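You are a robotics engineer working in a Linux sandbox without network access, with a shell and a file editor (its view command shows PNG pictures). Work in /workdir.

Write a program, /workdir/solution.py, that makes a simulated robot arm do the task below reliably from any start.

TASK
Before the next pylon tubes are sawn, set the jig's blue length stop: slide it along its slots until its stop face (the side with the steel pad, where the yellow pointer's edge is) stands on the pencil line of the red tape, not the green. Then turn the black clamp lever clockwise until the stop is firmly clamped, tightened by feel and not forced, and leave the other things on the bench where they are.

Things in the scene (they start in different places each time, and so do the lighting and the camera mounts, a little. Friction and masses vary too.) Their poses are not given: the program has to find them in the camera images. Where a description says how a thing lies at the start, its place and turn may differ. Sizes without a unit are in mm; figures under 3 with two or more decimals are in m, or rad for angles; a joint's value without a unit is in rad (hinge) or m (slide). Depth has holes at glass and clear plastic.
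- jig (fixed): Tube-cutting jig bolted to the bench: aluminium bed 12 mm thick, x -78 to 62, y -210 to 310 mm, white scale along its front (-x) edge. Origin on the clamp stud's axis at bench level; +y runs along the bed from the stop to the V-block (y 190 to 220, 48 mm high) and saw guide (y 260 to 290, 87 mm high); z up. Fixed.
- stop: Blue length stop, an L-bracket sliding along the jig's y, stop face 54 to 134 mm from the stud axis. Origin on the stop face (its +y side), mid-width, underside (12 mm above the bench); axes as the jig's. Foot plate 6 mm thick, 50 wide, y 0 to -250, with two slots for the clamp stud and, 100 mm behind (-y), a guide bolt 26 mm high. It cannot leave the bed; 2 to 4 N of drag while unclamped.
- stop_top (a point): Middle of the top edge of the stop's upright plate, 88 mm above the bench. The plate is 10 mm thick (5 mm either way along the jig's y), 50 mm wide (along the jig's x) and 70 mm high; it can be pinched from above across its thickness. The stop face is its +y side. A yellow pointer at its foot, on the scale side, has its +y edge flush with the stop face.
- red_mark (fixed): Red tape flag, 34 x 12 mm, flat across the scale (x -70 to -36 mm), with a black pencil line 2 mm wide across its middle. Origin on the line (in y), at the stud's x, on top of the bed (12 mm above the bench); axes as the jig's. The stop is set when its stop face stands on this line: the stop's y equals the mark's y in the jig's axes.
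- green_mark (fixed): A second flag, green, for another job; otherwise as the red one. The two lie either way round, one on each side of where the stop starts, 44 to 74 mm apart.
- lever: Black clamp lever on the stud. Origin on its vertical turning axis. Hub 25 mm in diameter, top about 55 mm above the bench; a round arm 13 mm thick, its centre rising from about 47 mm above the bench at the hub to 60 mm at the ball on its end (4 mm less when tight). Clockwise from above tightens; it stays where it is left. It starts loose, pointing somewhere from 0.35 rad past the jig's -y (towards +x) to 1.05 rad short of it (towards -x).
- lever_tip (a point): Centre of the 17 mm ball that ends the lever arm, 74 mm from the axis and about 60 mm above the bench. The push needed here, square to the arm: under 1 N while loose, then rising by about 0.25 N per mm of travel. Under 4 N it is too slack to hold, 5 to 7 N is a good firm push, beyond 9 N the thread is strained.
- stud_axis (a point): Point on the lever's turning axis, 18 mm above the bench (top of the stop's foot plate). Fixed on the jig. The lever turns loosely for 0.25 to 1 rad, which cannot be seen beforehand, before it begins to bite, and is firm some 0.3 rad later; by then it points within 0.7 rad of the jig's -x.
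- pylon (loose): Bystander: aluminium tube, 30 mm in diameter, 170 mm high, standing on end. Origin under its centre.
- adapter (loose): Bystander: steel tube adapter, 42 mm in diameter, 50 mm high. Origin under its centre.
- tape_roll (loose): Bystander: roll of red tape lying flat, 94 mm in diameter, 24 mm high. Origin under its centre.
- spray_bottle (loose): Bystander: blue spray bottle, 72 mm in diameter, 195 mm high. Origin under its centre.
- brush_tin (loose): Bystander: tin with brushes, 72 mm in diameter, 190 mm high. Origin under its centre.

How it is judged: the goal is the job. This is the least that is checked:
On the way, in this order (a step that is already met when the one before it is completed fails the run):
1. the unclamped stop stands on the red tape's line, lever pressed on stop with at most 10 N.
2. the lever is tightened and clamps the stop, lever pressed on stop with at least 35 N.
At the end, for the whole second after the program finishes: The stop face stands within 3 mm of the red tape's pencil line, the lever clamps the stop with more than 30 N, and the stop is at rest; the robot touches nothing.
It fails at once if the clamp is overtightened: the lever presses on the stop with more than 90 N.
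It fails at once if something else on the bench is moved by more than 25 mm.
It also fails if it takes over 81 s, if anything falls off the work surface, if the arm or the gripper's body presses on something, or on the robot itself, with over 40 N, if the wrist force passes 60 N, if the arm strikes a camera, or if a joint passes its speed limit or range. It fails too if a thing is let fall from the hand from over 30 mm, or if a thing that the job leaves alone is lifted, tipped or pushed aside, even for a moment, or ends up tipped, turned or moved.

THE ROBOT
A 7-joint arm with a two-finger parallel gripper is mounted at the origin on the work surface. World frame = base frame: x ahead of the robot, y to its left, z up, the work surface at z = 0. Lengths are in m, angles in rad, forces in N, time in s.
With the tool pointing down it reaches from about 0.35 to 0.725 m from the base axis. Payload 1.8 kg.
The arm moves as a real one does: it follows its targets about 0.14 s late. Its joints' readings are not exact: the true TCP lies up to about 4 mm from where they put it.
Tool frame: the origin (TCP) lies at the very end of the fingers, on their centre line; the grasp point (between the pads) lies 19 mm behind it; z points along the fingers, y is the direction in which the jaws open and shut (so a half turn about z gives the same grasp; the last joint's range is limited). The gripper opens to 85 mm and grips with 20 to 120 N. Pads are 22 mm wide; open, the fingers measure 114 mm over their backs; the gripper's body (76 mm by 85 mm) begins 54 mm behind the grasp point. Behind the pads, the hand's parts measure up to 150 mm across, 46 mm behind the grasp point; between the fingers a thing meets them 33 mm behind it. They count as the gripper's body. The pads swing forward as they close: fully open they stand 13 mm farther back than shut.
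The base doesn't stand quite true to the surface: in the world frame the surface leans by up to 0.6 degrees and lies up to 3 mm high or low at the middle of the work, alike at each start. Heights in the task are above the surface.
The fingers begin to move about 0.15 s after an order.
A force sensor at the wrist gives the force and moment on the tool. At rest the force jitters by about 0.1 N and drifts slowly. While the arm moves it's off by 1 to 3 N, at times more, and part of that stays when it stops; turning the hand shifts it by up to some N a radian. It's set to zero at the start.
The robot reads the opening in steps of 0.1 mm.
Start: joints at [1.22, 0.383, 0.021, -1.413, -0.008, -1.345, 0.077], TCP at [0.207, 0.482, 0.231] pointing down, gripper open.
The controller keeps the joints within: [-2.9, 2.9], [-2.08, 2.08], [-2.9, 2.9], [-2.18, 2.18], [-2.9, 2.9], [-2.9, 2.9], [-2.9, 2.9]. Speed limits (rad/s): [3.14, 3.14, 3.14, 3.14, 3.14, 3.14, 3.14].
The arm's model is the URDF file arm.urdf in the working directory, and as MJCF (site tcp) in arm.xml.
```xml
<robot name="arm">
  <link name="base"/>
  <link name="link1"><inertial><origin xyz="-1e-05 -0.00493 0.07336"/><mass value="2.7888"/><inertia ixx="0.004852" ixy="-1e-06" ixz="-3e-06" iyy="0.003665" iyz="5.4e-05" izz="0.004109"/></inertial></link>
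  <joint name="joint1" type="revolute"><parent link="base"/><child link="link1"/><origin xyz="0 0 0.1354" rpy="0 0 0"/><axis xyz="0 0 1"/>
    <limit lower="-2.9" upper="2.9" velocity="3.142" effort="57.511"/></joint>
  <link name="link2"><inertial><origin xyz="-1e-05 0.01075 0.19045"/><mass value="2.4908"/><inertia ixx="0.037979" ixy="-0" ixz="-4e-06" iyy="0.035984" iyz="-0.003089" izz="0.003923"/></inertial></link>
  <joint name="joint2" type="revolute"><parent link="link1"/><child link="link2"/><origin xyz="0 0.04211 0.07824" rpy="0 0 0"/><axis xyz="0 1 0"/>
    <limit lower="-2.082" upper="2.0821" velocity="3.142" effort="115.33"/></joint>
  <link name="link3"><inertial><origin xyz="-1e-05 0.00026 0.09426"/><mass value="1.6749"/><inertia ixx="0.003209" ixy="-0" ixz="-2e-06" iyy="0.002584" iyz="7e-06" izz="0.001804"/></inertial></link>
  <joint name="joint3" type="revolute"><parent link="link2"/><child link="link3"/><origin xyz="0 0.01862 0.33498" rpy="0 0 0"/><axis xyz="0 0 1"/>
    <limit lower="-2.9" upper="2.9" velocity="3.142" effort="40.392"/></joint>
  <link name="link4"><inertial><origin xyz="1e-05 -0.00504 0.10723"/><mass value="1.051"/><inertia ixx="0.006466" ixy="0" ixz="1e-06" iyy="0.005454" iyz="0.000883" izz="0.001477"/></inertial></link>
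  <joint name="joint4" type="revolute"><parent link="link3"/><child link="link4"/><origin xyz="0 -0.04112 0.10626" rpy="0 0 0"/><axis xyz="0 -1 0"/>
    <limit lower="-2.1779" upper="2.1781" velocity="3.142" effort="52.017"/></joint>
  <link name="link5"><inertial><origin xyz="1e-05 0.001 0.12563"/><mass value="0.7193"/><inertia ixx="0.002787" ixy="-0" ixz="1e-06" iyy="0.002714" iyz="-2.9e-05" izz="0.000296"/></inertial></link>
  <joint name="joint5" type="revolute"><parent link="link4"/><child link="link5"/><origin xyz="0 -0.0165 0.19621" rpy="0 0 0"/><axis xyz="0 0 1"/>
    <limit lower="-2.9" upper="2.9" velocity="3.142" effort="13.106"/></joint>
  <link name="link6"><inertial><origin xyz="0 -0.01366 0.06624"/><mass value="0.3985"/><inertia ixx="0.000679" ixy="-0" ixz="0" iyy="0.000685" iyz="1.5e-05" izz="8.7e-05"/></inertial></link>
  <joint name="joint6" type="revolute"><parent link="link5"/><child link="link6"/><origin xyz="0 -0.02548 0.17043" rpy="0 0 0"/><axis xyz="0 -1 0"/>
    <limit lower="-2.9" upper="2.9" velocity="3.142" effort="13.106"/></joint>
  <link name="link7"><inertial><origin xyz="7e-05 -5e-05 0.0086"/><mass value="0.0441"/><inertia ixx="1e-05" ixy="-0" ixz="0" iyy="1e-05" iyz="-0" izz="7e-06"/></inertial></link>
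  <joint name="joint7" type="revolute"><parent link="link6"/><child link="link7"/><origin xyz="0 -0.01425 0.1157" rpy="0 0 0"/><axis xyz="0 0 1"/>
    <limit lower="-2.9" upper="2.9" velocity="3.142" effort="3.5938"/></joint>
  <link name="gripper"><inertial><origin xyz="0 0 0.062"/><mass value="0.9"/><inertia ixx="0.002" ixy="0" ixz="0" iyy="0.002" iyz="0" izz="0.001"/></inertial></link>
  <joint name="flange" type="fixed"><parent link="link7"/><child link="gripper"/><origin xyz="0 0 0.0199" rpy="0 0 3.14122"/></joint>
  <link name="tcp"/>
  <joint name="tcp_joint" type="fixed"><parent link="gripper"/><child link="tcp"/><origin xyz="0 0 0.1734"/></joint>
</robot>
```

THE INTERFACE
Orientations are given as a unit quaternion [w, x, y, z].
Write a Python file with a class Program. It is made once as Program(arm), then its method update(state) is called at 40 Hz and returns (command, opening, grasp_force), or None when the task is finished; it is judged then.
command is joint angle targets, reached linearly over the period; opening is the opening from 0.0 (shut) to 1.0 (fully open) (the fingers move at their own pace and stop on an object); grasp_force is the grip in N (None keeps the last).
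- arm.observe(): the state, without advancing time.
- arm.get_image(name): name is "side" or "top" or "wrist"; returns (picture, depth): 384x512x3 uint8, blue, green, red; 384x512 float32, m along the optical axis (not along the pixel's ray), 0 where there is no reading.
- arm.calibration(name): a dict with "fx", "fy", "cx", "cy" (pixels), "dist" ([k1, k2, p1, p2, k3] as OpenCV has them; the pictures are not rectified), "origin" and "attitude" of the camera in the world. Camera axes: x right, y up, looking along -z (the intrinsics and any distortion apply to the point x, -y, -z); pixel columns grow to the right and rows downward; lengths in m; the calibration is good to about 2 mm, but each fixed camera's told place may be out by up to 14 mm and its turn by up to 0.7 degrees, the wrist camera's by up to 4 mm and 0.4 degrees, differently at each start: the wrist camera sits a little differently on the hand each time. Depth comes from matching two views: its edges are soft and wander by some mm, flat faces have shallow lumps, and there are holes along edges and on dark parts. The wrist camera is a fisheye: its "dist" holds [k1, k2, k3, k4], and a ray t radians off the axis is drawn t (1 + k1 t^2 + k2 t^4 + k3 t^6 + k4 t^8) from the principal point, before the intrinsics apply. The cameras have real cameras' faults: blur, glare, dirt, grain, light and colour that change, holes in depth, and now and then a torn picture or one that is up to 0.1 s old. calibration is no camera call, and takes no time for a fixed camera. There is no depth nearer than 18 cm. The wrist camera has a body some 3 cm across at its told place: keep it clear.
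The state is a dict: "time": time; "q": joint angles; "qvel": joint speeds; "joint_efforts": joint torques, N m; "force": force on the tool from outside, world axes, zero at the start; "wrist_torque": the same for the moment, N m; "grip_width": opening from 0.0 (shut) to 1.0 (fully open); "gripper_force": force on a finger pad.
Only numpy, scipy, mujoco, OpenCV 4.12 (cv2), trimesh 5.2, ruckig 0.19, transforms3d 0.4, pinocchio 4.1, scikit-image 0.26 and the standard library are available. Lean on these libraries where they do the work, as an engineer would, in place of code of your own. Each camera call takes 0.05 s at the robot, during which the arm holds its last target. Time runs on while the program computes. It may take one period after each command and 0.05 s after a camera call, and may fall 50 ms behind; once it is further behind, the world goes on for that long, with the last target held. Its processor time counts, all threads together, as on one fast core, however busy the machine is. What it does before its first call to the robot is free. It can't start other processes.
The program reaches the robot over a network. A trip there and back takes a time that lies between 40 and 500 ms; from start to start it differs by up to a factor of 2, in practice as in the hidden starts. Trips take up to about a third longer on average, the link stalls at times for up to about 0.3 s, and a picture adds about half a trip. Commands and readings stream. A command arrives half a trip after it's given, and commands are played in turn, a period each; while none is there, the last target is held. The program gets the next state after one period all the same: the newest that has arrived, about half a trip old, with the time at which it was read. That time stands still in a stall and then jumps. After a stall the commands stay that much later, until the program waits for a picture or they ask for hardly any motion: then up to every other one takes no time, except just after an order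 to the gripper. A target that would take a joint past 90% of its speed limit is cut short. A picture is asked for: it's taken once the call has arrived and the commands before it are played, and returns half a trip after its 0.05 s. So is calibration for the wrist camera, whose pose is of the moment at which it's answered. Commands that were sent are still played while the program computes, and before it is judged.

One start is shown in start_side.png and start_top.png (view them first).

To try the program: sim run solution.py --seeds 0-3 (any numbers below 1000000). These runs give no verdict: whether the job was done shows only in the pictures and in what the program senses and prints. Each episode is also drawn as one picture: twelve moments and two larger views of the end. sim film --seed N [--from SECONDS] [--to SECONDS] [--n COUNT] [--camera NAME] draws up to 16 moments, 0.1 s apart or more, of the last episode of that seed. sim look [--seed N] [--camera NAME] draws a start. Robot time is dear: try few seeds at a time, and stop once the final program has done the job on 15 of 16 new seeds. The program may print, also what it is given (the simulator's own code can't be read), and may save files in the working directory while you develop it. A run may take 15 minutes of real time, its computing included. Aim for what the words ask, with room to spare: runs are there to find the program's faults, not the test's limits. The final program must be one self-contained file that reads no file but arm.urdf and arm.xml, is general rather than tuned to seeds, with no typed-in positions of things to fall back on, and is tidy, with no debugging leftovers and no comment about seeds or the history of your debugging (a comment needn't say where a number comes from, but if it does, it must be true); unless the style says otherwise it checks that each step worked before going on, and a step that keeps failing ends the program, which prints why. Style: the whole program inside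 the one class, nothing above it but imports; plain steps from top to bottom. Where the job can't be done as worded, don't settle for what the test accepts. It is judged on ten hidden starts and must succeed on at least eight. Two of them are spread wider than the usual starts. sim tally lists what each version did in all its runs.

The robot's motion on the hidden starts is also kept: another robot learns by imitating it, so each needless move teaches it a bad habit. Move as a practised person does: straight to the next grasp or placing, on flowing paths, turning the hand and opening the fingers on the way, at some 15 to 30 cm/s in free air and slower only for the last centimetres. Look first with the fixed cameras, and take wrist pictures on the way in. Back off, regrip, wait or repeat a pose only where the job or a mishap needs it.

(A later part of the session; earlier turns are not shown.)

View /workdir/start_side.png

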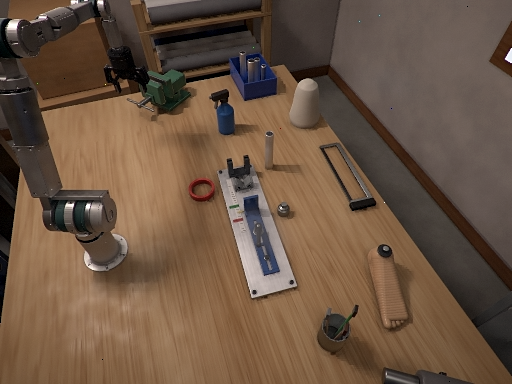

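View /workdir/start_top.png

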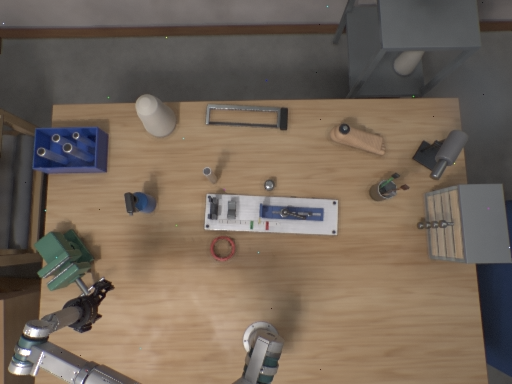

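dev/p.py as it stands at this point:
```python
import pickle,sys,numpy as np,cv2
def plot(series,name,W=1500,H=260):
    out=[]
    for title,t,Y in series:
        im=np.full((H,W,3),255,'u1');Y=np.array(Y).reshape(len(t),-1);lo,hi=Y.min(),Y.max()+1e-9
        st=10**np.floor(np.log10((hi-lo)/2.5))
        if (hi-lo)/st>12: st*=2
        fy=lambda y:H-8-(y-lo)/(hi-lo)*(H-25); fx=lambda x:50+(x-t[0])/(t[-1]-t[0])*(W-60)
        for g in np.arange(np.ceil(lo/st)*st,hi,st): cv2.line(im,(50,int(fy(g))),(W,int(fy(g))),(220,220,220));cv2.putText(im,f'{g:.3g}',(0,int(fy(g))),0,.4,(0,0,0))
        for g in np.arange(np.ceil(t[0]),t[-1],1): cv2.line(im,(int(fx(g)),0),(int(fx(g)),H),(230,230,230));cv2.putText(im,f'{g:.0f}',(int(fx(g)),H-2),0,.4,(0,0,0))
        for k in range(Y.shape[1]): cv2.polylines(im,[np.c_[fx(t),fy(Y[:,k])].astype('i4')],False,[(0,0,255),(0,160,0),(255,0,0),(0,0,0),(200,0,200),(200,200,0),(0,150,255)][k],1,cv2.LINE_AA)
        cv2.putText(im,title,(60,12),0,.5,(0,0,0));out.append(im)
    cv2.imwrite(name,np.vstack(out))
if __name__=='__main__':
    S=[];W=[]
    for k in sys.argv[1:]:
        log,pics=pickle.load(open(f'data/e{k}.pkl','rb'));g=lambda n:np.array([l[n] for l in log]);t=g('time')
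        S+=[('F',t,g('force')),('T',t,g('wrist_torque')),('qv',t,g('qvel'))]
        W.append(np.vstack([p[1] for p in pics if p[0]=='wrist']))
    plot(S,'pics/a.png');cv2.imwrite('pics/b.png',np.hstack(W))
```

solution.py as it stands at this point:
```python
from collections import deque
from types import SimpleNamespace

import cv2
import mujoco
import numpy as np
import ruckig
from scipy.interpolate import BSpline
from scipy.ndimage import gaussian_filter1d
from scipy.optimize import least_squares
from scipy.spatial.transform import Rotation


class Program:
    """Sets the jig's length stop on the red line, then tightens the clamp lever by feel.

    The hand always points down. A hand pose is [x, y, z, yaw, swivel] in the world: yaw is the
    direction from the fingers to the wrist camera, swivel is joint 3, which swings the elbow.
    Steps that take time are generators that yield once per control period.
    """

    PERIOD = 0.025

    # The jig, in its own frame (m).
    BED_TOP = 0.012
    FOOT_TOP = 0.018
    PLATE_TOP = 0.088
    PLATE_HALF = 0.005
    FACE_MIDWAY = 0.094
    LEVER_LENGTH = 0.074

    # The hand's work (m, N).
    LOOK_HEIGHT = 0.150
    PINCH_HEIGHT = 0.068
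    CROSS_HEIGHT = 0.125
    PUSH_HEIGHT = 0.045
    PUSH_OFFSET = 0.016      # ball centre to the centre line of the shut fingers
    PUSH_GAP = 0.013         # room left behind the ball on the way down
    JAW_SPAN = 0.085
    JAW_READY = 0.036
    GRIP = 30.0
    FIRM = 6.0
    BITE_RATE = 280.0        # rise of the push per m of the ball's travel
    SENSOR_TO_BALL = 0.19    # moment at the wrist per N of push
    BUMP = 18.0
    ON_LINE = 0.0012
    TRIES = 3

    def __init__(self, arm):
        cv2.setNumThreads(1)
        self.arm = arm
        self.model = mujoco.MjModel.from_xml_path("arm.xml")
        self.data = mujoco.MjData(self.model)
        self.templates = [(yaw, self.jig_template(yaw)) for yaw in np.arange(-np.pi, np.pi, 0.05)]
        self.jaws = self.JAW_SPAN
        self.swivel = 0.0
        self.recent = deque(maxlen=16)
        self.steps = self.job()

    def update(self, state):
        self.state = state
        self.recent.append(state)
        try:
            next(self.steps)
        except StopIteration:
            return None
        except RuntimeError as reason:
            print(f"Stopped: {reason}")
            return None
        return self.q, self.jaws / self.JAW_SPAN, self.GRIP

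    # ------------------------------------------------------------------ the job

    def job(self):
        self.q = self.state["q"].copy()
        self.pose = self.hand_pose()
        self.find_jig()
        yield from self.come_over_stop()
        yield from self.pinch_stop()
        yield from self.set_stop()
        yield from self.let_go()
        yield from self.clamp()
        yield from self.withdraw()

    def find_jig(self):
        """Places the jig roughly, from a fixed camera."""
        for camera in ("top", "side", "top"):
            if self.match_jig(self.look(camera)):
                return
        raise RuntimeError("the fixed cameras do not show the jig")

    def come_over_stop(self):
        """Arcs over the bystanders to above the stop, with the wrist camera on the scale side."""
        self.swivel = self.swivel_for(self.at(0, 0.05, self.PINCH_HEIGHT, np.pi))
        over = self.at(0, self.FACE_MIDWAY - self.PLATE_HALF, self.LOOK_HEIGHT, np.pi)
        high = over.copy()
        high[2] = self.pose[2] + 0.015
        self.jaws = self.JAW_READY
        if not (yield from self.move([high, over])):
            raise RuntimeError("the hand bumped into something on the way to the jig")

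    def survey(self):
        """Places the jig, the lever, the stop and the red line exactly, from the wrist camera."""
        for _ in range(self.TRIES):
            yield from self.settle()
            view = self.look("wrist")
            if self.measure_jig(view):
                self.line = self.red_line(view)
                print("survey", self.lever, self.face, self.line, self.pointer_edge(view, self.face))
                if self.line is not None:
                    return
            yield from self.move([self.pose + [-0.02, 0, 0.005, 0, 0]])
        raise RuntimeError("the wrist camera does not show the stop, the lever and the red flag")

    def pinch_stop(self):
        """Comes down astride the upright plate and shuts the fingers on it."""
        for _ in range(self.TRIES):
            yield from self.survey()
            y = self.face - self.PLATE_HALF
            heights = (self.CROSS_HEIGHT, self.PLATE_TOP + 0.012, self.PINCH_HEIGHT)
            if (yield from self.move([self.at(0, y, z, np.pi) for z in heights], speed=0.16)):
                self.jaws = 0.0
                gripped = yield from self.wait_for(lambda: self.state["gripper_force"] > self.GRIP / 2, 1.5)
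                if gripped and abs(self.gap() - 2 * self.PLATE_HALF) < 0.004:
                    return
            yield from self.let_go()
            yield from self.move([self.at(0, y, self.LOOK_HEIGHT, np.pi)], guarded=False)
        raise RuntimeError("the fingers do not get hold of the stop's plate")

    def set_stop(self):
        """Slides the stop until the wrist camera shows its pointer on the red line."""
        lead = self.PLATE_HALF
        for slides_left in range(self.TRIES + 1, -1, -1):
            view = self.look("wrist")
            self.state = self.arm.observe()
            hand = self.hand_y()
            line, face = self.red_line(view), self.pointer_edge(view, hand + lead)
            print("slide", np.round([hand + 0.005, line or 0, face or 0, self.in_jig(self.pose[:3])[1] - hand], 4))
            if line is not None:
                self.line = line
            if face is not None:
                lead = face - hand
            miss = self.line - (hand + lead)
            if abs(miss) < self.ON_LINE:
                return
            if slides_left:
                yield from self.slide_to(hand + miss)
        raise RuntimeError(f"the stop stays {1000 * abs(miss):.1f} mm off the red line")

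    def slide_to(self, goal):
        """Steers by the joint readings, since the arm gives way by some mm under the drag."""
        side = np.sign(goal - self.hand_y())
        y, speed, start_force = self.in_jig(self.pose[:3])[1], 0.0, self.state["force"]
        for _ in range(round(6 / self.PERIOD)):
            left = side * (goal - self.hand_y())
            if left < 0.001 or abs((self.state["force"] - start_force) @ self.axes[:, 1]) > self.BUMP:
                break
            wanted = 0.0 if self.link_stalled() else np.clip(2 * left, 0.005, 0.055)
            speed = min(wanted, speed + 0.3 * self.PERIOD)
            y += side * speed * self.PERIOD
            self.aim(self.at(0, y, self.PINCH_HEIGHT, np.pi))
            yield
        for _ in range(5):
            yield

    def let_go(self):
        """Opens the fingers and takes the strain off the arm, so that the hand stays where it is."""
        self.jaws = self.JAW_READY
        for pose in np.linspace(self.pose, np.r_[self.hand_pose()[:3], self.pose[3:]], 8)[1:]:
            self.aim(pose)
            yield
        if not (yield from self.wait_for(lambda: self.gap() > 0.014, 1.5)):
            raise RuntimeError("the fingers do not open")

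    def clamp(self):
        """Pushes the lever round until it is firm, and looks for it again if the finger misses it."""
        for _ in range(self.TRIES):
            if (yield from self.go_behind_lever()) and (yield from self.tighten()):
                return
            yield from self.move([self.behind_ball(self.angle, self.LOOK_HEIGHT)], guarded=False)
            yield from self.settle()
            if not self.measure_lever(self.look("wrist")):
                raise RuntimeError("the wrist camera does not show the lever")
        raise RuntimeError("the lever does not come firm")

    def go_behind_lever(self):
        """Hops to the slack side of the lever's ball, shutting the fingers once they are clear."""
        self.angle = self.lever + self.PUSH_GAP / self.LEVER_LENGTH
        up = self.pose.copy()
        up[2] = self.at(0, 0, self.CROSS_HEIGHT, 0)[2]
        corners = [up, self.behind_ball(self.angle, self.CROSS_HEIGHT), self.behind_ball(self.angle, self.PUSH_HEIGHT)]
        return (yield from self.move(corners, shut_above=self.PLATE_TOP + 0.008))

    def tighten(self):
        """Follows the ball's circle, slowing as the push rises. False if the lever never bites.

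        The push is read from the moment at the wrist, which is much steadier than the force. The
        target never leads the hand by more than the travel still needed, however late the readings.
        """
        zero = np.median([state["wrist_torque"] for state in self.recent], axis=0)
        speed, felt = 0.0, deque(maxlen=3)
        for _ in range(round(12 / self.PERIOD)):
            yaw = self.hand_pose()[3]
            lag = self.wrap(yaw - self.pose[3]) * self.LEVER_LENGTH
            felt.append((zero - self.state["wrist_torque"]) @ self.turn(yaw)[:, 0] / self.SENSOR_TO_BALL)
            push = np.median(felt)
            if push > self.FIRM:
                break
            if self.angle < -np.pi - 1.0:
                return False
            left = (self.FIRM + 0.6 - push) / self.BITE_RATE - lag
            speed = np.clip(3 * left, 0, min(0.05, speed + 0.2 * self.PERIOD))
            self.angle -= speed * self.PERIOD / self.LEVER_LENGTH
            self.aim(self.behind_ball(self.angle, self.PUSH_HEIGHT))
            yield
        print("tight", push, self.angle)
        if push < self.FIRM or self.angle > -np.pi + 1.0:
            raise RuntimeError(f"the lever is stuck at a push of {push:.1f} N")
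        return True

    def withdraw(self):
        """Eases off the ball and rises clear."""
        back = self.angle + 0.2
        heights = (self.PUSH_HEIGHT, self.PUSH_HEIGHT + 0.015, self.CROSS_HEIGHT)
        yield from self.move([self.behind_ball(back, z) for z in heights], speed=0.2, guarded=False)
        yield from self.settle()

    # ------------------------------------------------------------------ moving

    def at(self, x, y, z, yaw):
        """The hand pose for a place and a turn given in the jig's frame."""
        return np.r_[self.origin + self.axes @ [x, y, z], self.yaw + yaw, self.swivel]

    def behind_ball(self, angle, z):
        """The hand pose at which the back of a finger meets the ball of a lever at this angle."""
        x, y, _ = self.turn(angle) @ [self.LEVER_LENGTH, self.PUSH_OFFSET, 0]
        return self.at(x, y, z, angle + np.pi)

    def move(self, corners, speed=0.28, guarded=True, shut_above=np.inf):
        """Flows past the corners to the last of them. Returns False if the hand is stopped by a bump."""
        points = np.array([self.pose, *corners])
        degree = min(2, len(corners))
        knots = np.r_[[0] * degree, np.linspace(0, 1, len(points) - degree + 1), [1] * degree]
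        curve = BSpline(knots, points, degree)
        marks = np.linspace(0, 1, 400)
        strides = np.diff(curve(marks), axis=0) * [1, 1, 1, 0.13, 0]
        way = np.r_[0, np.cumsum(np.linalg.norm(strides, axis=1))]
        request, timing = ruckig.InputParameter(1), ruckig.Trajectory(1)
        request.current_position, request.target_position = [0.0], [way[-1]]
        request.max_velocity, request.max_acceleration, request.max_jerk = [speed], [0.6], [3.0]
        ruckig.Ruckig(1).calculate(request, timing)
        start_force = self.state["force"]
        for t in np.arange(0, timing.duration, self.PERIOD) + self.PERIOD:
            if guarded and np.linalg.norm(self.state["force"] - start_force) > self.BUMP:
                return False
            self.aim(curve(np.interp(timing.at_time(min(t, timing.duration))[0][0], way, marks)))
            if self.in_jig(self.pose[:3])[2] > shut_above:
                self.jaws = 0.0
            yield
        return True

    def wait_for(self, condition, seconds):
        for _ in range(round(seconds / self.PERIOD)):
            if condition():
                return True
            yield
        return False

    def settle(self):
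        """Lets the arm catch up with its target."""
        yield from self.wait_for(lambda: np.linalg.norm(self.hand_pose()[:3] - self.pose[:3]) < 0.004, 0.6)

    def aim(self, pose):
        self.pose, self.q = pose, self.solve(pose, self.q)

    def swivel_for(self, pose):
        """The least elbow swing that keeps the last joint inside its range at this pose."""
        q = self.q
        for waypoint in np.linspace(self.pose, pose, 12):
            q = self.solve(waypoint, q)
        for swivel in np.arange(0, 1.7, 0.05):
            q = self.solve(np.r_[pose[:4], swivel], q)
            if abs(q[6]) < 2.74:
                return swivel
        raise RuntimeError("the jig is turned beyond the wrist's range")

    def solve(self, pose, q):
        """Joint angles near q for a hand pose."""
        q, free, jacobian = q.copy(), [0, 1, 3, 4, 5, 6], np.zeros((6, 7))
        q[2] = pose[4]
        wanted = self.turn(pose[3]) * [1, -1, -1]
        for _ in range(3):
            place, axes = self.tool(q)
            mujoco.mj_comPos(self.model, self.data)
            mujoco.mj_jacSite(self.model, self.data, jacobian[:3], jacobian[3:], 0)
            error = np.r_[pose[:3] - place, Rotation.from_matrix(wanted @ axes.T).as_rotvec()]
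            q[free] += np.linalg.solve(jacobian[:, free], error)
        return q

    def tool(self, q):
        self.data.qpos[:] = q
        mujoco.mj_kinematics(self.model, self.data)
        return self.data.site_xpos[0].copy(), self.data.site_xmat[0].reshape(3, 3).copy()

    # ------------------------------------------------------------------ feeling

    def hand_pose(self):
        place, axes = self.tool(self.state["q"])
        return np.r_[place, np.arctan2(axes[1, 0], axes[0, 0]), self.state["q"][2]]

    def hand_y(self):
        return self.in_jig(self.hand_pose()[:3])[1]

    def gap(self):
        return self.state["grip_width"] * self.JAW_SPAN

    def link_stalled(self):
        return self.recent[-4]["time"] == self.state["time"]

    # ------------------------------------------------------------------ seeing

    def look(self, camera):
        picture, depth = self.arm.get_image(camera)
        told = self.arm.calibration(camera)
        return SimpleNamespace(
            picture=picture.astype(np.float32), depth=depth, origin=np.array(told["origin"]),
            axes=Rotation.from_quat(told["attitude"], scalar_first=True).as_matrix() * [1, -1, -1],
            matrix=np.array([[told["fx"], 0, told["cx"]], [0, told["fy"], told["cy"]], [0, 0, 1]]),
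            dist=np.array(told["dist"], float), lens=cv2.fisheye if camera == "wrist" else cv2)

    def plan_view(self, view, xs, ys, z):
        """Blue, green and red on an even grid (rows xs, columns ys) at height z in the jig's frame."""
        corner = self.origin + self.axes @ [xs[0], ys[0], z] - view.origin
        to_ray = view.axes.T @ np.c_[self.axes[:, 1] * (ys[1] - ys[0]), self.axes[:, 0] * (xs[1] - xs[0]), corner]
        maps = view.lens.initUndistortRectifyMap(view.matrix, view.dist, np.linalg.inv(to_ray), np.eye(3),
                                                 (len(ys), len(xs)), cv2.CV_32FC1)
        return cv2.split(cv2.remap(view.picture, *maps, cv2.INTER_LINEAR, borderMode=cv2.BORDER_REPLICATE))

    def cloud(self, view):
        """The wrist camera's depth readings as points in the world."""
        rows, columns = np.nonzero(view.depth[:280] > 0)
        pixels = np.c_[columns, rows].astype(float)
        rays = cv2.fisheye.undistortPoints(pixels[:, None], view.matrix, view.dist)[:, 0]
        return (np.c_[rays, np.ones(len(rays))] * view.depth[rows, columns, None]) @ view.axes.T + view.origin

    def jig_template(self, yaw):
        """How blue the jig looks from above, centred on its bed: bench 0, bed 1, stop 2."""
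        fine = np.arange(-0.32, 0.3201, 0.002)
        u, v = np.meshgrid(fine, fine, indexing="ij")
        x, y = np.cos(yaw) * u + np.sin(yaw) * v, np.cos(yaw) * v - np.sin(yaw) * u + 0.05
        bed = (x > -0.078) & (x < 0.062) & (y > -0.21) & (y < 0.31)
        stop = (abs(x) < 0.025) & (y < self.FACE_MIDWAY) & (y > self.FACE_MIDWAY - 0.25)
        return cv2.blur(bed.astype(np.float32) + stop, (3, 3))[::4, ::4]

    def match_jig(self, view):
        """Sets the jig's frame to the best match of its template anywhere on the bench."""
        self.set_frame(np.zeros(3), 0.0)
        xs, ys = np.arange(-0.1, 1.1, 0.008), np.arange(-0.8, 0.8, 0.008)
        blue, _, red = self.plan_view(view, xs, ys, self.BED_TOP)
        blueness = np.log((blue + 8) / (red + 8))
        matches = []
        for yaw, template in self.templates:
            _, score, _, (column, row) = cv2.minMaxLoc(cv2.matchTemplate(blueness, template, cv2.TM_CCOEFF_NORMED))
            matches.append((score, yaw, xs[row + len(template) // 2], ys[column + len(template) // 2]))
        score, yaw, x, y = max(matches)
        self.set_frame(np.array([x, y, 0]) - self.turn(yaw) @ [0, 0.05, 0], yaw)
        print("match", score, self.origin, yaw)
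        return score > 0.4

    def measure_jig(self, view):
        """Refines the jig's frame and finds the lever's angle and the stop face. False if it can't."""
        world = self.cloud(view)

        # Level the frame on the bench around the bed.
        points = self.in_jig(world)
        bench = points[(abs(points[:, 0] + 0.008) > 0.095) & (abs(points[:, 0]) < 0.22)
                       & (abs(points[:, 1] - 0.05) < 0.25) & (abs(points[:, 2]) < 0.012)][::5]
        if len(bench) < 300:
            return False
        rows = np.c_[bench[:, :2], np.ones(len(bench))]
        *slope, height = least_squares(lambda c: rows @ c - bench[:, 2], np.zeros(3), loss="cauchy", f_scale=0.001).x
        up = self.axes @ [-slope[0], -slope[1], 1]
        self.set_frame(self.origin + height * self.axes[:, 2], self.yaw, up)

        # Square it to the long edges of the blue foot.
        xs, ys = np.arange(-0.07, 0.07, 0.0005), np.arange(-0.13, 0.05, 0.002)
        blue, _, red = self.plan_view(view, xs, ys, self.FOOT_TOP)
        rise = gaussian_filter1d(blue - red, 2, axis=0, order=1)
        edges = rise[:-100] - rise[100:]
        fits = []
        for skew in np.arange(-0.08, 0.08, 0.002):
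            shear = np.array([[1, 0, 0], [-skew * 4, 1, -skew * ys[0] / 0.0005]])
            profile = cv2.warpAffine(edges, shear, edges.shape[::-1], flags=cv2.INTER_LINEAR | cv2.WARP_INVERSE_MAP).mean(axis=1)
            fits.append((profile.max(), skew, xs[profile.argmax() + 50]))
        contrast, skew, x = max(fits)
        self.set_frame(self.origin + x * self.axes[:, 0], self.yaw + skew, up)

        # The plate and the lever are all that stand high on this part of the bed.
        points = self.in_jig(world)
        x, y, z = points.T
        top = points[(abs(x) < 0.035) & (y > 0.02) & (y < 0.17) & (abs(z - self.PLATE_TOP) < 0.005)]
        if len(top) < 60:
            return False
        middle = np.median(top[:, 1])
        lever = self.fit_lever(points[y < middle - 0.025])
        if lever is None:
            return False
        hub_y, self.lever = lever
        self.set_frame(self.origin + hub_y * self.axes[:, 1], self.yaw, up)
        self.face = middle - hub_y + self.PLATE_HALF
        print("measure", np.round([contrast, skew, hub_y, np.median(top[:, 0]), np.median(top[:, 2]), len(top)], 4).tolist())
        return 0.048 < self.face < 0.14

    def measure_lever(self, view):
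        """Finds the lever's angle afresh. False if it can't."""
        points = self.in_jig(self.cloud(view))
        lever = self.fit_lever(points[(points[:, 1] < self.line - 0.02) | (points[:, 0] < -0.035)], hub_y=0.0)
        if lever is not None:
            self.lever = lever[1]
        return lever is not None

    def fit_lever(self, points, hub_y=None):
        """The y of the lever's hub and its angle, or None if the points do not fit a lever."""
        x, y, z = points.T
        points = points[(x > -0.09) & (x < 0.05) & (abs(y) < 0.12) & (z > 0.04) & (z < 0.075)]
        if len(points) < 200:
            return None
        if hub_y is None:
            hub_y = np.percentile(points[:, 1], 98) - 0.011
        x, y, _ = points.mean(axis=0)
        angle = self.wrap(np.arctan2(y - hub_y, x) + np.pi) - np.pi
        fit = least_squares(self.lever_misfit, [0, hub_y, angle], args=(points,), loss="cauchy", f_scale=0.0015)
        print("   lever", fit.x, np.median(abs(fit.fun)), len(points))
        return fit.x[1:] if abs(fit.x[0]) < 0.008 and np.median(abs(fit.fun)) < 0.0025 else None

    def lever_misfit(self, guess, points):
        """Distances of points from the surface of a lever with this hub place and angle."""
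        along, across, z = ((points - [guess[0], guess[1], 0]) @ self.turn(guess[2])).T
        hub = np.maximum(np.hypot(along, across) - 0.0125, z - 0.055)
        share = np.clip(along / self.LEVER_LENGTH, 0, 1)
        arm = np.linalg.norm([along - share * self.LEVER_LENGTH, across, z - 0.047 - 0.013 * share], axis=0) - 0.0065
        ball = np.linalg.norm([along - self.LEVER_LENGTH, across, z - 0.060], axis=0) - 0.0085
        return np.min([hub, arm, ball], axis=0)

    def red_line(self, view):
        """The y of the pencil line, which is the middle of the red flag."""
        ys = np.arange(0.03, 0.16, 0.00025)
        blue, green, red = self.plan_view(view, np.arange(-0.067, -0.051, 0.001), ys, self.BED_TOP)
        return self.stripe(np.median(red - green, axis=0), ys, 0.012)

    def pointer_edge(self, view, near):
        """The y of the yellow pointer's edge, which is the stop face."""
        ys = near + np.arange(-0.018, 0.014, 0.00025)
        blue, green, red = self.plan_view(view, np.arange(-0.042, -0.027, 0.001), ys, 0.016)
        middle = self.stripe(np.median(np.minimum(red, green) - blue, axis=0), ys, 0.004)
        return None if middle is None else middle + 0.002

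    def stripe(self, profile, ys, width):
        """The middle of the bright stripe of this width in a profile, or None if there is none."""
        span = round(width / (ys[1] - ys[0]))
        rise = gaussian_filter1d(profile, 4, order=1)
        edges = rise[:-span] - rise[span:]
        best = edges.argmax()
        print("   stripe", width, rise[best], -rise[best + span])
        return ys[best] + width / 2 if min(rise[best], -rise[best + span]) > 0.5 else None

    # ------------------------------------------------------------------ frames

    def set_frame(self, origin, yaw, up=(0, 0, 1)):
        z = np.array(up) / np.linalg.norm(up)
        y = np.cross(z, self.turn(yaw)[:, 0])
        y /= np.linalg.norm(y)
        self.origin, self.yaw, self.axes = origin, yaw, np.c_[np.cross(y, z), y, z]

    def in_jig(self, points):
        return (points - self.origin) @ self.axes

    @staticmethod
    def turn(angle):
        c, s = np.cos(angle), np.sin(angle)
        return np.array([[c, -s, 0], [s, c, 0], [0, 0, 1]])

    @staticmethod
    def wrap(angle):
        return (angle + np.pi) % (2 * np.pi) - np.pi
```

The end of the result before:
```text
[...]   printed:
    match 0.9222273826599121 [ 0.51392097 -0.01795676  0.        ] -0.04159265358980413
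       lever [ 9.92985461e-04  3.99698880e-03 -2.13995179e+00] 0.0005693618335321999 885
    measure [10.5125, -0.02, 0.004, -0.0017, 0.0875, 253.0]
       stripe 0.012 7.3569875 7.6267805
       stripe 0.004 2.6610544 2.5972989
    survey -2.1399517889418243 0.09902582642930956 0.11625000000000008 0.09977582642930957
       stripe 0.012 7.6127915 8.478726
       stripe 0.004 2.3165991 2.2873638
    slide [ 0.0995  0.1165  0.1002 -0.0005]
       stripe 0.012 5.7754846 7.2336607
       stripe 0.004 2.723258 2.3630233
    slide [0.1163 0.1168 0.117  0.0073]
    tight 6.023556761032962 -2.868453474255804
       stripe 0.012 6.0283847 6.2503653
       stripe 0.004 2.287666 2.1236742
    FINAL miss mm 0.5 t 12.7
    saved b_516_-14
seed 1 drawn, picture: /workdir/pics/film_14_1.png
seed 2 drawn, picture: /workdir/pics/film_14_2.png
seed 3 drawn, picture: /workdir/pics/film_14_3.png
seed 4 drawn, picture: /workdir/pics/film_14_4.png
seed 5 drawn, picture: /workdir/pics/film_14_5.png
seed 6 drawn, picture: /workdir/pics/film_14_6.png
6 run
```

```bash
cd /workdir; cat > dev/s.py <<'E'
import sys,glob;sys.path[:0]=['.','dev']
from solution import *; import pickle; from p import plot
P=Program(None);S=[];W=[]
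for f in sorted(glob.glob(f'data/{sys.argv[1]}*.pkl')):
    log,views,(P.origin,P.yaw,P.axes)=pickle.load(open(f,'rb'))
    i=[k for k,l in enumerate(log) if l['step'] in('set_stop','let_go')];log=log[i[0]-30:i[-1]+20];g=lambda n:np.array([l[n] for l in log]);t=g('time')
    p=P.in_jig(np.array([P.tool(q)[0] for q in g('q')]));pc=P.in_jig(g('pose')[:,:3]);F=(g('force')-g('force')[0])@P.axes
    S+=[(f,t,np.c_[(p[:,1]-p[30,1])*1e3,(pc[:,1]-p[30,1])*1e3,F[:,1],F[:,2],g('grip_width')*20])]
    w=[v['picture'][100:260,130:350] for v in views if v['lens']=='wrist']; w=(w+[w[0]*0]*5)[:5]
    W.append(np.hstack(w))
plot(S,'pics/a.png',W=1200,H=280);cv2.imwrite('pics/b.png',cv2.resize(np.vstack(W),None,fx=1.6,fy=1.6))
E
python dev/s.py b_
```

View /workdir/pics/a.png

View /workdir/pics/b.png

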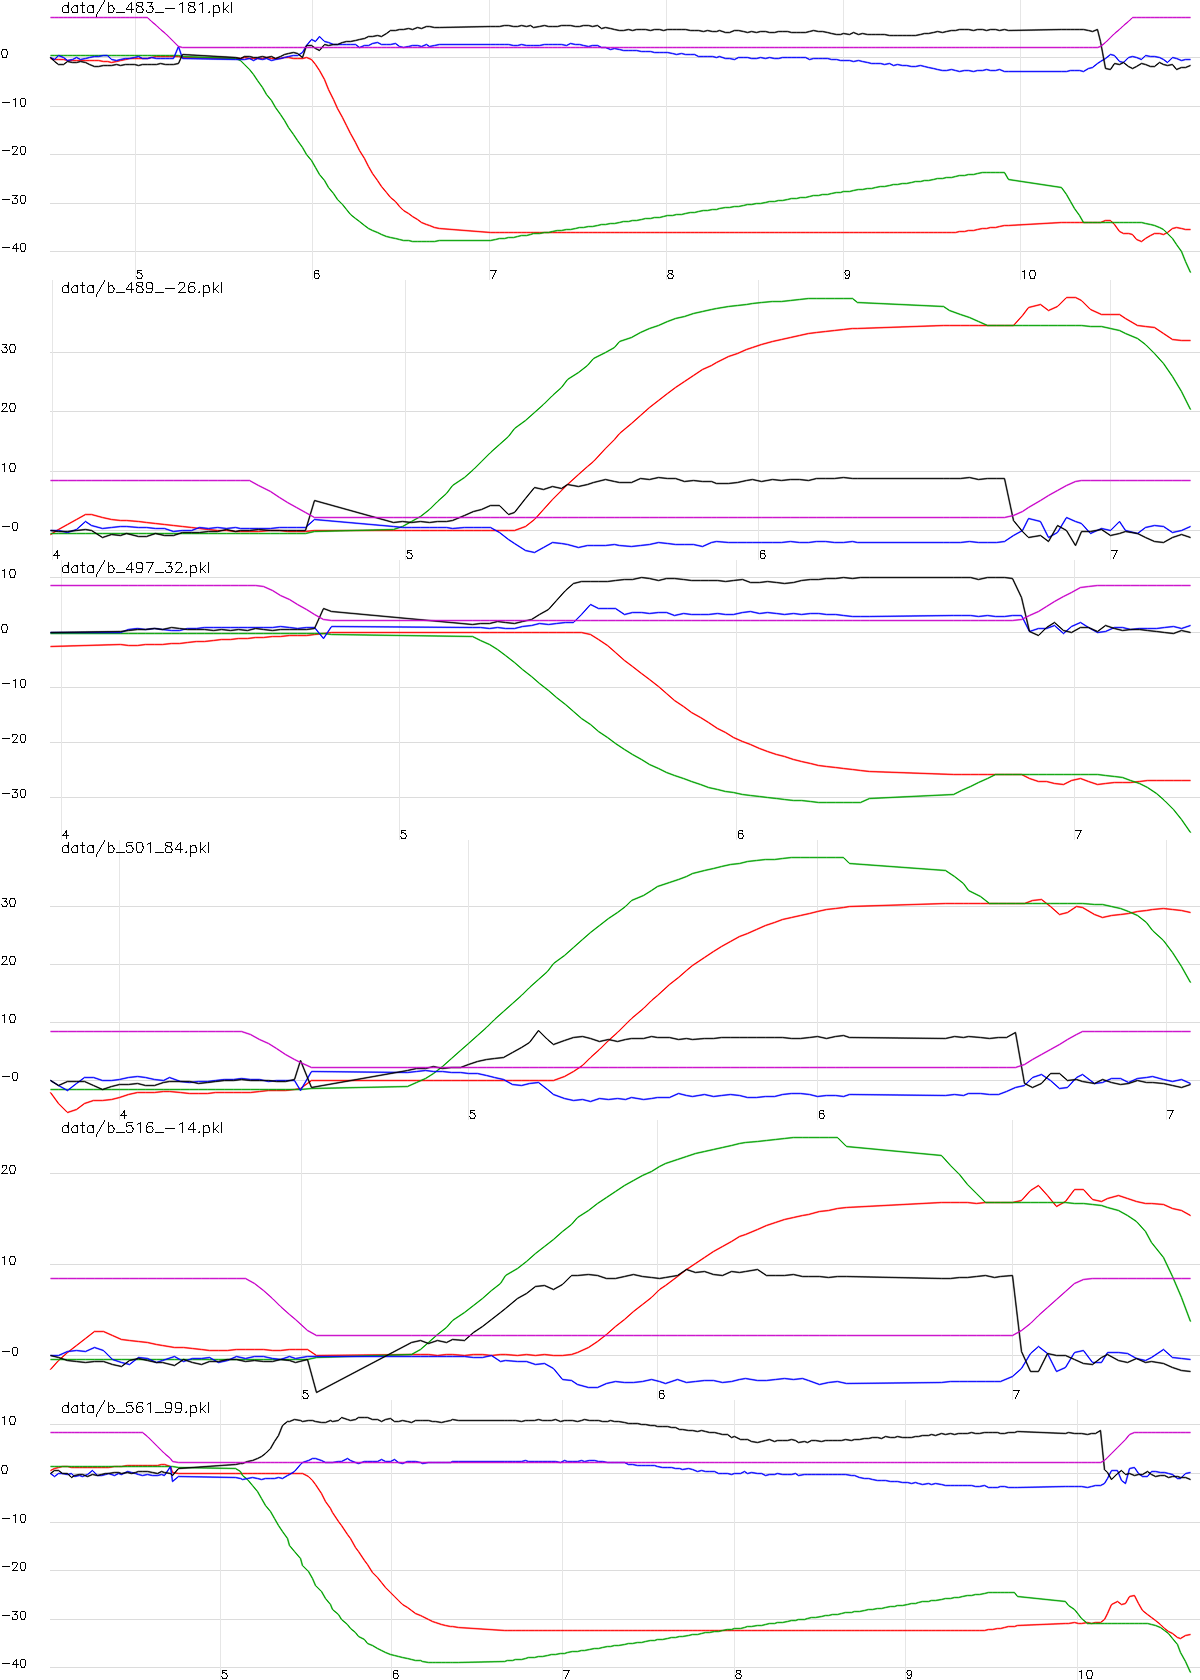

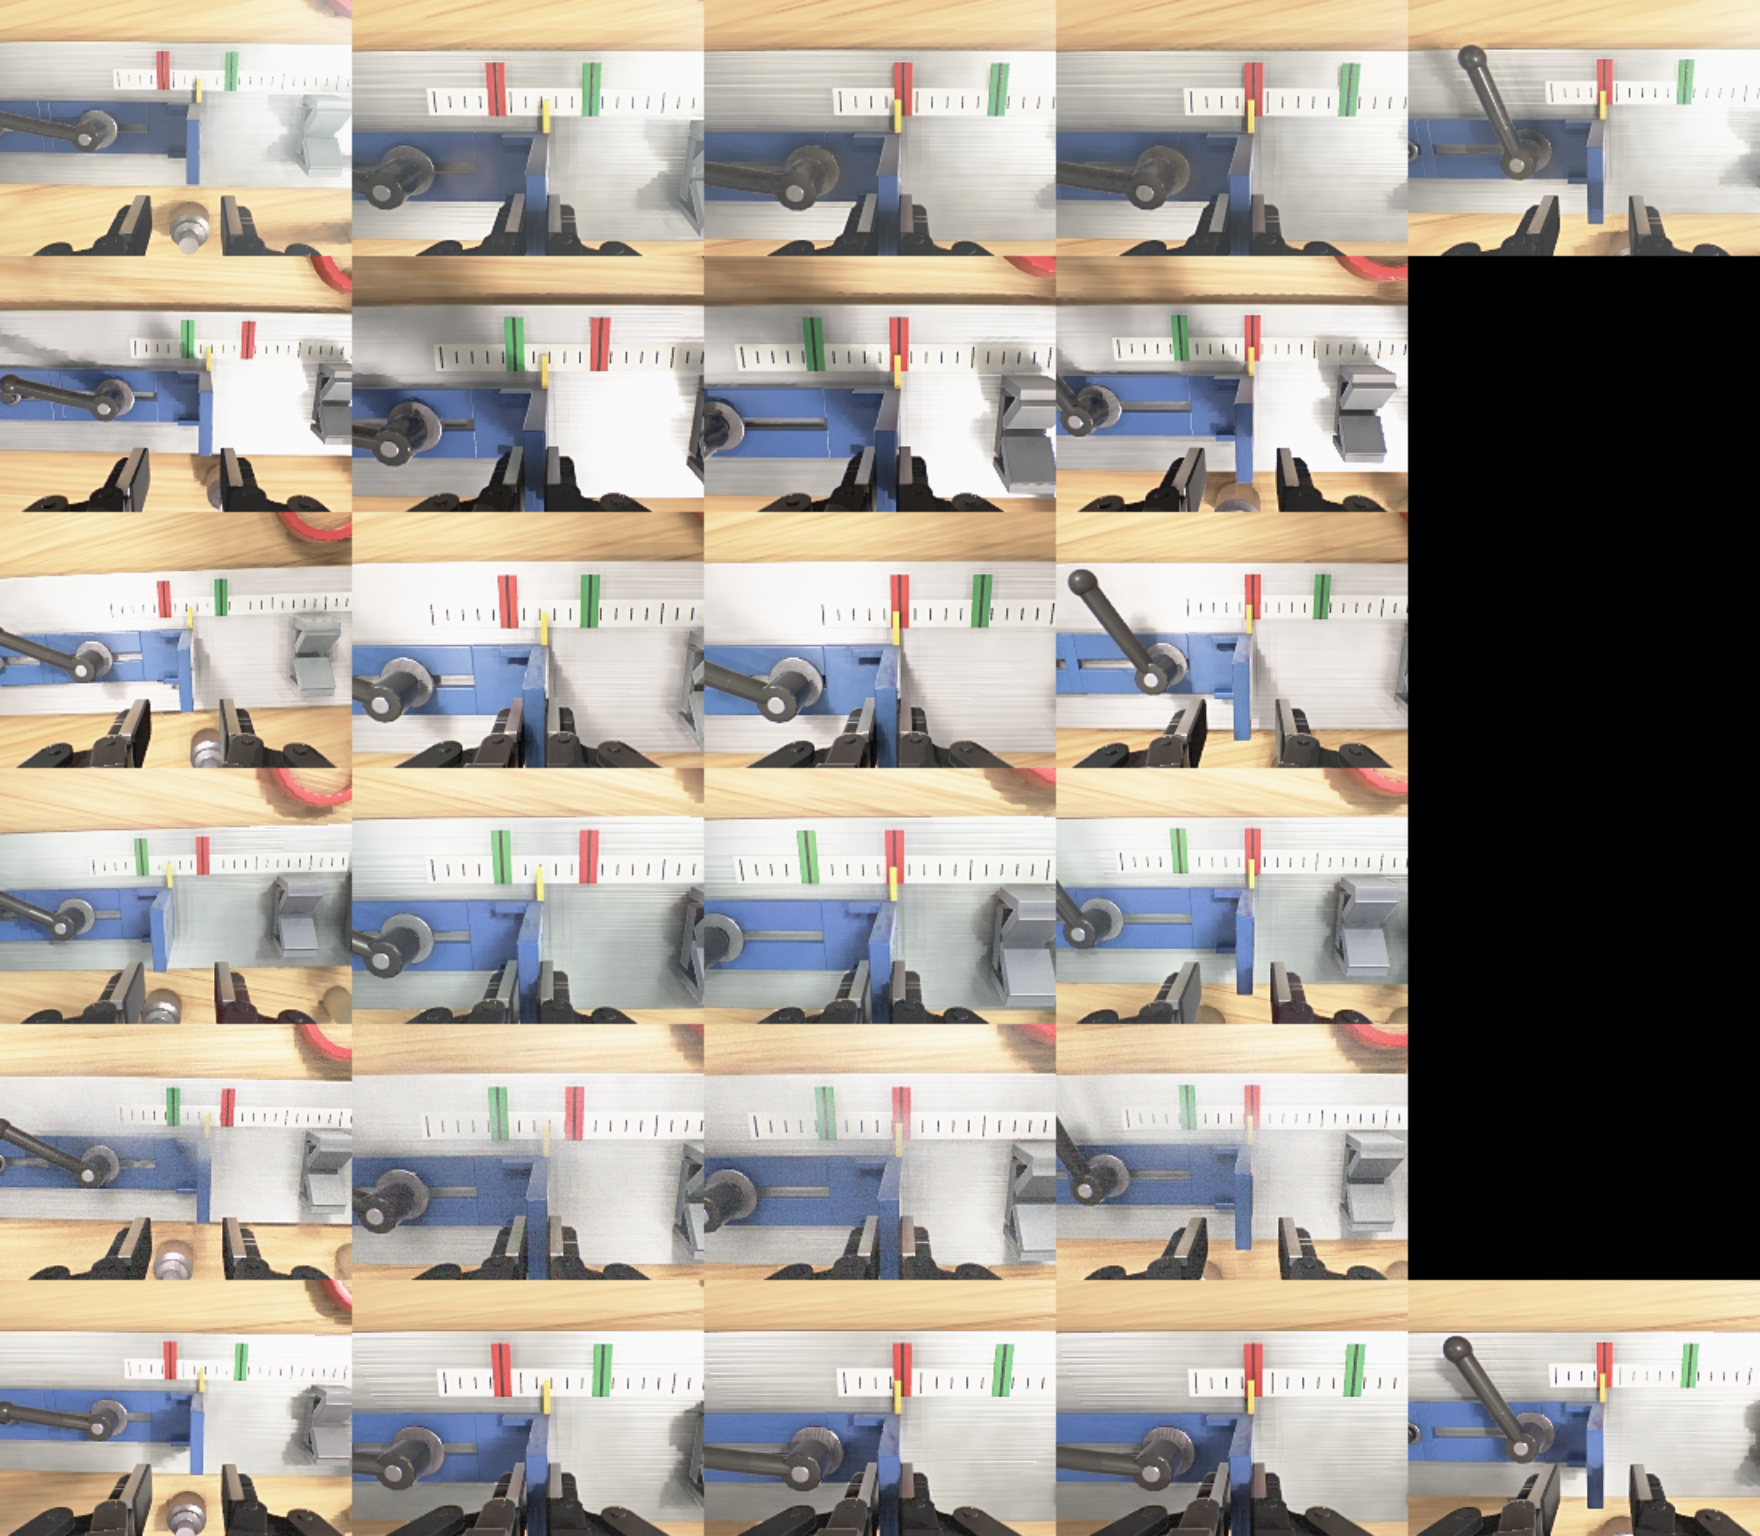

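```bash
cd /workdir; cat > dev/ed2.py <<'E'
s=open('solution.py').read()
def rep(x,y):
    global s
    assert s.count(x)==1,x
    s=s.replace(x,y)
def between(x,y,new):
    global s
    a=s.index(x); b=s.index(y,a); s=s[:a]+new+s[b:]
between('    def come_over_stop','    def survey','''    def choose_wrist_turn(self):
        """Picks the way round by which the wrist camera gets to the scale side with the least elbow swing."""
        options = []
        for self.half_turn in (np.pi, -np.pi):
            swivel = self.swivel_for([self.over_stop(y, self.PINCH_HEIGHT) for y in (0.04, 0.14)])
            if swivel is not None:
                options.append((abs(swivel) + (0.3 if self.half_turn < 0 else 0), swivel, self.half_turn))
        if not options:
            raise RuntimeError("the stop is out of the arm's reach")
        _, self.swivel, self.half_turn = min(options)

    def come_over_stop(self):
        """Arcs over the bystanders to above the stop."""
        over = self.over_stop(self.FACE_MIDWAY - self.PLATE_HALF, self.LOOK_HEIGHT)
        high = over.copy()
        high[2] = self.pose[2] + 0.015
        self.jaws = self.JAW_READY
        if not (yield from self.move([high, over])):
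            raise RuntimeError("the hand bumped into something on the way to the jig")

''')
rep('''        self.find_jig()
''','''        self.find_jig()
        self.choose_wrist_turn()
''')
rep('self.at(0, y, z, np.pi)','self.over_stop(y, z)')
rep('self.at(0, y, self.LOOK_HEIGHT, np.pi)','self.over_stop(y, self.LOOK_HEIGHT)')
rep('lead = self.PLATE_HALF\n','lead = self.face - self.hand_y()\n')
between('    def slide_to','    def let_go','''    def slide_to(self, goal):
        """Steers by the joint readings, since the arm gives way by some mm under the drag."""
        side = np.sign(goal - self.hand_y())
        y, speed, start_force = self.in_jig(self.pose[:3])[1], 0.0, self.state["force"]
        trail = deque(maxlen=round(self.DELAY / self.PERIOD) + 1)
        for _ in range(round(6 / self.PERIOD)):
            hand = self.hand_y()
            trail.append(side * np.array([y, hand]))
            still_to_come = max(0, min(trail[-1] - trail[0]))
            left = side * (goal - hand) - still_to_come
            if left < 0.0002 or abs((self.state["force"] - start_force) @ self.axes[:, 1]) > self.BUMP:
                break
            creep = 0.025 if side * (y - hand) < 0 else 0.005
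            wanted = 0.0 if self.link_stalled() else np.clip(3.5 * left, creep, 0.055)
            speed = min(wanted, speed + 0.3 * self.PERIOD)
            y += side * speed * self.PERIOD
            self.aim(self.over_stop(y, self.PINCH_HEIGHT))
            yield
        for _ in range(6):
            yield

''')
between('    def clamp','    def withdraw','''    def clamp(self):
        """Pushes the lever round until it is firm, and looks for it again if the finger misses it."""
        pinch_swivel = self.swivel
        for _ in range(self.TRIES):
            if (yield from self.go_behind_lever()) and (yield from self.tighten()):
                return
            self.swivel = pinch_swivel
            up = self.pose.copy()
            up[2] = self.over_stop(0, self.LOOK_HEIGHT)[2]
            yield from self.move([up], guarded=False)
            yield from self.move([self.over_stop(self.line, self.LOOK_HEIGHT)])
            yield from self.survey()
        raise RuntimeError("the lever does not come firm")

    def go_behind_lever(self):
        """Hops to the slack side of the lever's ball, shutting the fingers once they are clear."""
        self.angle = self.lever + self.PUSH_GAP / self.LEVER_LENGTH
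        sweep = np.linspace(self.angle, self.LAST_ANGLE, 4)
        self.swivel = self.swivel_for([self.behind_ball(angle, self.PUSH_HEIGHT) for angle in sweep])
        if self.swivel is None:
            raise RuntimeError("the lever is out of the arm's reach")
        up = self.pose.copy()
        up[2] = self.over_stop(0, self.CROSS_HEIGHT)[2]
        corners = [up, self.behind_ball(self.angle, self.CROSS_HEIGHT), self.behind_ball(self.angle, self.PUSH_HEIGHT)]
        return (yield from self.move(corners, shut_above=self.PLATE_TOP + 0.008))

    def tighten(self):
        """Follows the ball's circle, slowing as the push rises. False if the lever never bites.

        The push is read from the moment at the wrist, which is much steadier than the force. The
        target leads the hand by little more than the travel still needed, however late the readings.
        """
        zero = np.median([state["wrist_torque"] for state in self.recent], axis=0)
        speed, felt = 0.0, deque(maxlen=3)
        for _ in range(round(12 / self.PERIOD)):
            hand = self.hand_pose()[:3]
            x, y, _ = self.in_jig(hand)
            ball_angle = np.arctan2(y, x) - np.arctan2(self.PUSH_OFFSET, self.LEVER_LENGTH)
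            outward, backward, _ = (self.axes @ self.turn(ball_angle)).T
            felt.append((self.state["wrist_torque"] - zero) @ outward / self.SENSOR_TO_BALL)
            push = np.median(felt)
            if push > self.FIRM:
                break
            if self.angle < self.LAST_ANGLE:
                return False
            lead = (hand - self.pose[:3]) @ backward
            left = (self.FIRM - push) / self.BITE_RATE + self.ARM_GIVE - lead
            speed = np.clip(3.5 * left, 0.005, min(0.05, speed + 0.2 * self.PERIOD))
            self.angle -= speed * self.PERIOD / self.LEVER_LENGTH
            self.aim(self.behind_ball(self.angle, self.PUSH_HEIGHT))
            yield
        print("tight", push, self.angle)
        if push < self.FIRM or self.angle > self.FIRST_FIRM_ANGLE:
            raise RuntimeError(f"the lever is stuck at a push of {push:.1f} N")
        return True

''')
between('    def at(self','    def move','''    def at(self, x, y, z, yaw):
        """The hand pose for a place and a turn given in the jig's frame."""
        return np.r_[self.origin + self.axes @ [x, y, z], self.yaw + yaw, self.swivel]

    def over_stop(self, y, z):
        """The hand pose on the stop's track, with the wrist camera on the scale side."""
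        return self.at(0, y, z, self.half_turn)

    def behind_ball(self, angle, z):
        """The hand pose at which the back of a finger meets the ball of a lever at this angle.

        Either finger will do: it is the one that unwinds the wrist from its half turn.
        """
        x, y, _ = self.turn(angle) @ [self.LEVER_LENGTH, self.PUSH_OFFSET, 0]
        return self.at(x, y, z, angle + np.pi if self.half_turn > 0 else max(angle, -np.pi))

''')
between('    def swivel_for','    def solve','''    def swivel_for(self, poses):
        """The elbow swing nearest the present one that keeps the joints in range at these poses, or None."""
        q, postures = self.q, []
        for last, pose in zip([self.pose, *poses], poses):
            for waypoint in np.linspace(last, pose, 2 + int(3 * np.linalg.norm(pose - last))):
                q = self.solve(waypoint, q)
            postures.append(q)
        limits = self.model.jnt_range[:, 1] - [0.1, 0.1, 0.1, 0.05, 0.1, 0.1, 0.14]
        ways = {1: postures, -1: postures}
        for change in np.arange(0, 1.65, 0.1):
            for side in ways:
                swivel = self.swivel + side * change
                ways[side] = [self.solve(np.r_[pose[:4], swivel], q) for pose, q in zip(poses, ways[side])]
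                if all(np.all(abs(q) < limits) and np.linalg.norm(self.tool(q)[0] - pose[:3]) < 0.001
                       for pose, q in zip(poses, ways[side])):
                    return swivel
        return None

''')
between('    def measure_lever','    def lever_misfit','''    def fit_lever(self, points):
        """The y of the lever's hub and its angle, or None if the points do not fit a lever."""
        x, y, z = points.T
        points = points[(x > -0.09) & (x < 0.05) & (y > -0.12) & (z > 0.04) & (z < 0.075)]
        on_track = points[abs(points[:, 0]) < 0.012]
        if len(points) < 200 or len(on_track) < 50:
            return None
        hub_y = np.percentile(on_track[:, 1], 97) - 0.011
        x, y, _ = points.mean(axis=0)
        angle = np.arctan2(y - hub_y, x) % (2 * np.pi) - 2 * np.pi
        fit = least_squares(self.lever_misfit, [0, hub_y, angle], args=(points,), loss="cauchy", f_scale=0.0015)
        print("   lever", fit.x, np.median(abs(fit.fun)), len(points))
        return fit.x[1:] if abs(fit.x[0]) < 0.008 and np.median(abs(fit.fun)) < 0.0025 else None

''')
between('\n    @staticmethod\n    def wrap','- np.pi\n','@@'); rep('@@- np.pi\n','')
rep('np.arange(-0.018, 0.014, 0.00025)','np.arange(-0.014, 0.010, 0.00025)')
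rep('''    PERIOD = 0.025
''','''    PERIOD = 0.025
    DELAY = 0.28             # from a command to the reading that shows it
''')
rep('''    LEVER_LENGTH = 0.074
''','''    LEVER_LENGTH = 0.074
    FIRST_FIRM_ANGLE = -np.pi + 1.0
    LAST_ANGLE = -np.pi - 1.0
''')
rep('''    BUMP = 18''','''    ARM_GIVE = 0.005         # how far the hand stays behind its target under a firm push
    BUMP = 18''')
rep('''        self.swivel = 0.0
''','''        self.swivel, self.half_turn = 0.0, np.pi
''')
rep('''        for self.half_turn in (np.pi, -np.pi):
''','''        for half_turn in (np.pi, -np.pi):
            self.half_turn = half_turn
''')
rep('(0.3 if self.half_turn < 0 else 0), swivel, self.half_turn)','(0.3 if half_turn < 0 else 0), swivel, half_turn)')
rep('ON_LINE = 0.0012','ON_LINE = 0.0013')
open('solution.py','w').write(s)
E
python dev/ed2.py; tail -8 solution.py
sed -i 's/s.at(0,s.line-.005,.125,np.pi),s.at(0,s.line-.005,.105,np.pi)/s.over_stop(s.line-.005,.125),s.over_stop(s.line-.005,.105)/; s/s._done=s.state\[.time.\];/s._done=s.state["time"]; s.swivel=s._views[1]["pose"][4];/' dev/wrap.txt
cat > dev/reach.py <<'E'
import sys,time;sys.path[:0]=['.','dev']
from solution import *
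np.set_printoptions(precision=2,suppress=True,linewidth=200)
P=Program(None);rng=np.random.default_rng(0);q0=np.array([1.22, 0.383, 0.021, -1.413, -0.008, -1.345, 0.077])
bad=0;neg=0;W=np.zeros(7);V=np.zeros(7);TT=[]
for n in range(250):
    x,y,a=rng.uniform(.43,.63),rng.uniform(-.26,.18),rng.uniform(-.45,.45)
    P.state=dict(q=q0,force=np.zeros(3));P.q=q0.copy();P.pose=P.hand_pose();P.swivel=0.;P.set_frame(np.array([x,y,0]),a);Q=[]
    def run(g):
        for _ in g: Q.append(P.q)
    try:
        t=time.time();P.choose_wrist_turn();t1=time.time()-t;sw=P.swivel;run(P.come_over_stop())
        P.set_frame(np.array([x,y,0])+np.r_[rng.uniform(-.02,.02,2),0],a+rng.uniform(-.04,.04))
        run(P.move([P.over_stop(.09,z) for z in(.125,.1,.068)]));run(P.move([P.over_stop(rng.choice([.04,.14]),.068)]))
        P.lever=rng.uniform(-2.62,-1.22);t=time.time();g=P.go_behind_lever();next(g);TT.append((t1,time.time()-t));run(g)
        for an in np.arange(P.angle,-3.9,-.017): P.aim(P.behind_ball(an,.045));Q.append(P.q)
    except RuntimeError as e: print(np.array([x,y,a]),e);bad+=1;continue
    Q=np.array(Q);m=abs(Q).max(0);v=abs(np.diff(Q,axis=0)).max(0)/.025;neg+=P.half_turn<0
    if (m>P.model.jnt_range[:,1]-.02).any() or v.max()>2.75: print(np.array([x,y,a,P.half_turn,sw,P.swivel]),m,v);bad+=1
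    W=np.maximum(W,m);V=np.maximum(V,v)
print(bad,neg,W,V,np.max(TT,0),np.mean(TT,0))
E
python dev/reach.py
```

```text

    def in_jig(self, points):
        return (points - self.origin) @ self.axes

    @staticmethod
    def turn(angle):
        c, s = np.cos(angle), np.sin(angle)
        return np.array([[c, -s, 0], [s, c, 0], [0, 0, 1]])
0 76 [1.22 1.17 1.   2.14 0.76 1.5  2.82] [1.01 0.57 1.13 0.58 0.65 0.54 2.17] [0.06 0.04] [0.04 0.01]
```

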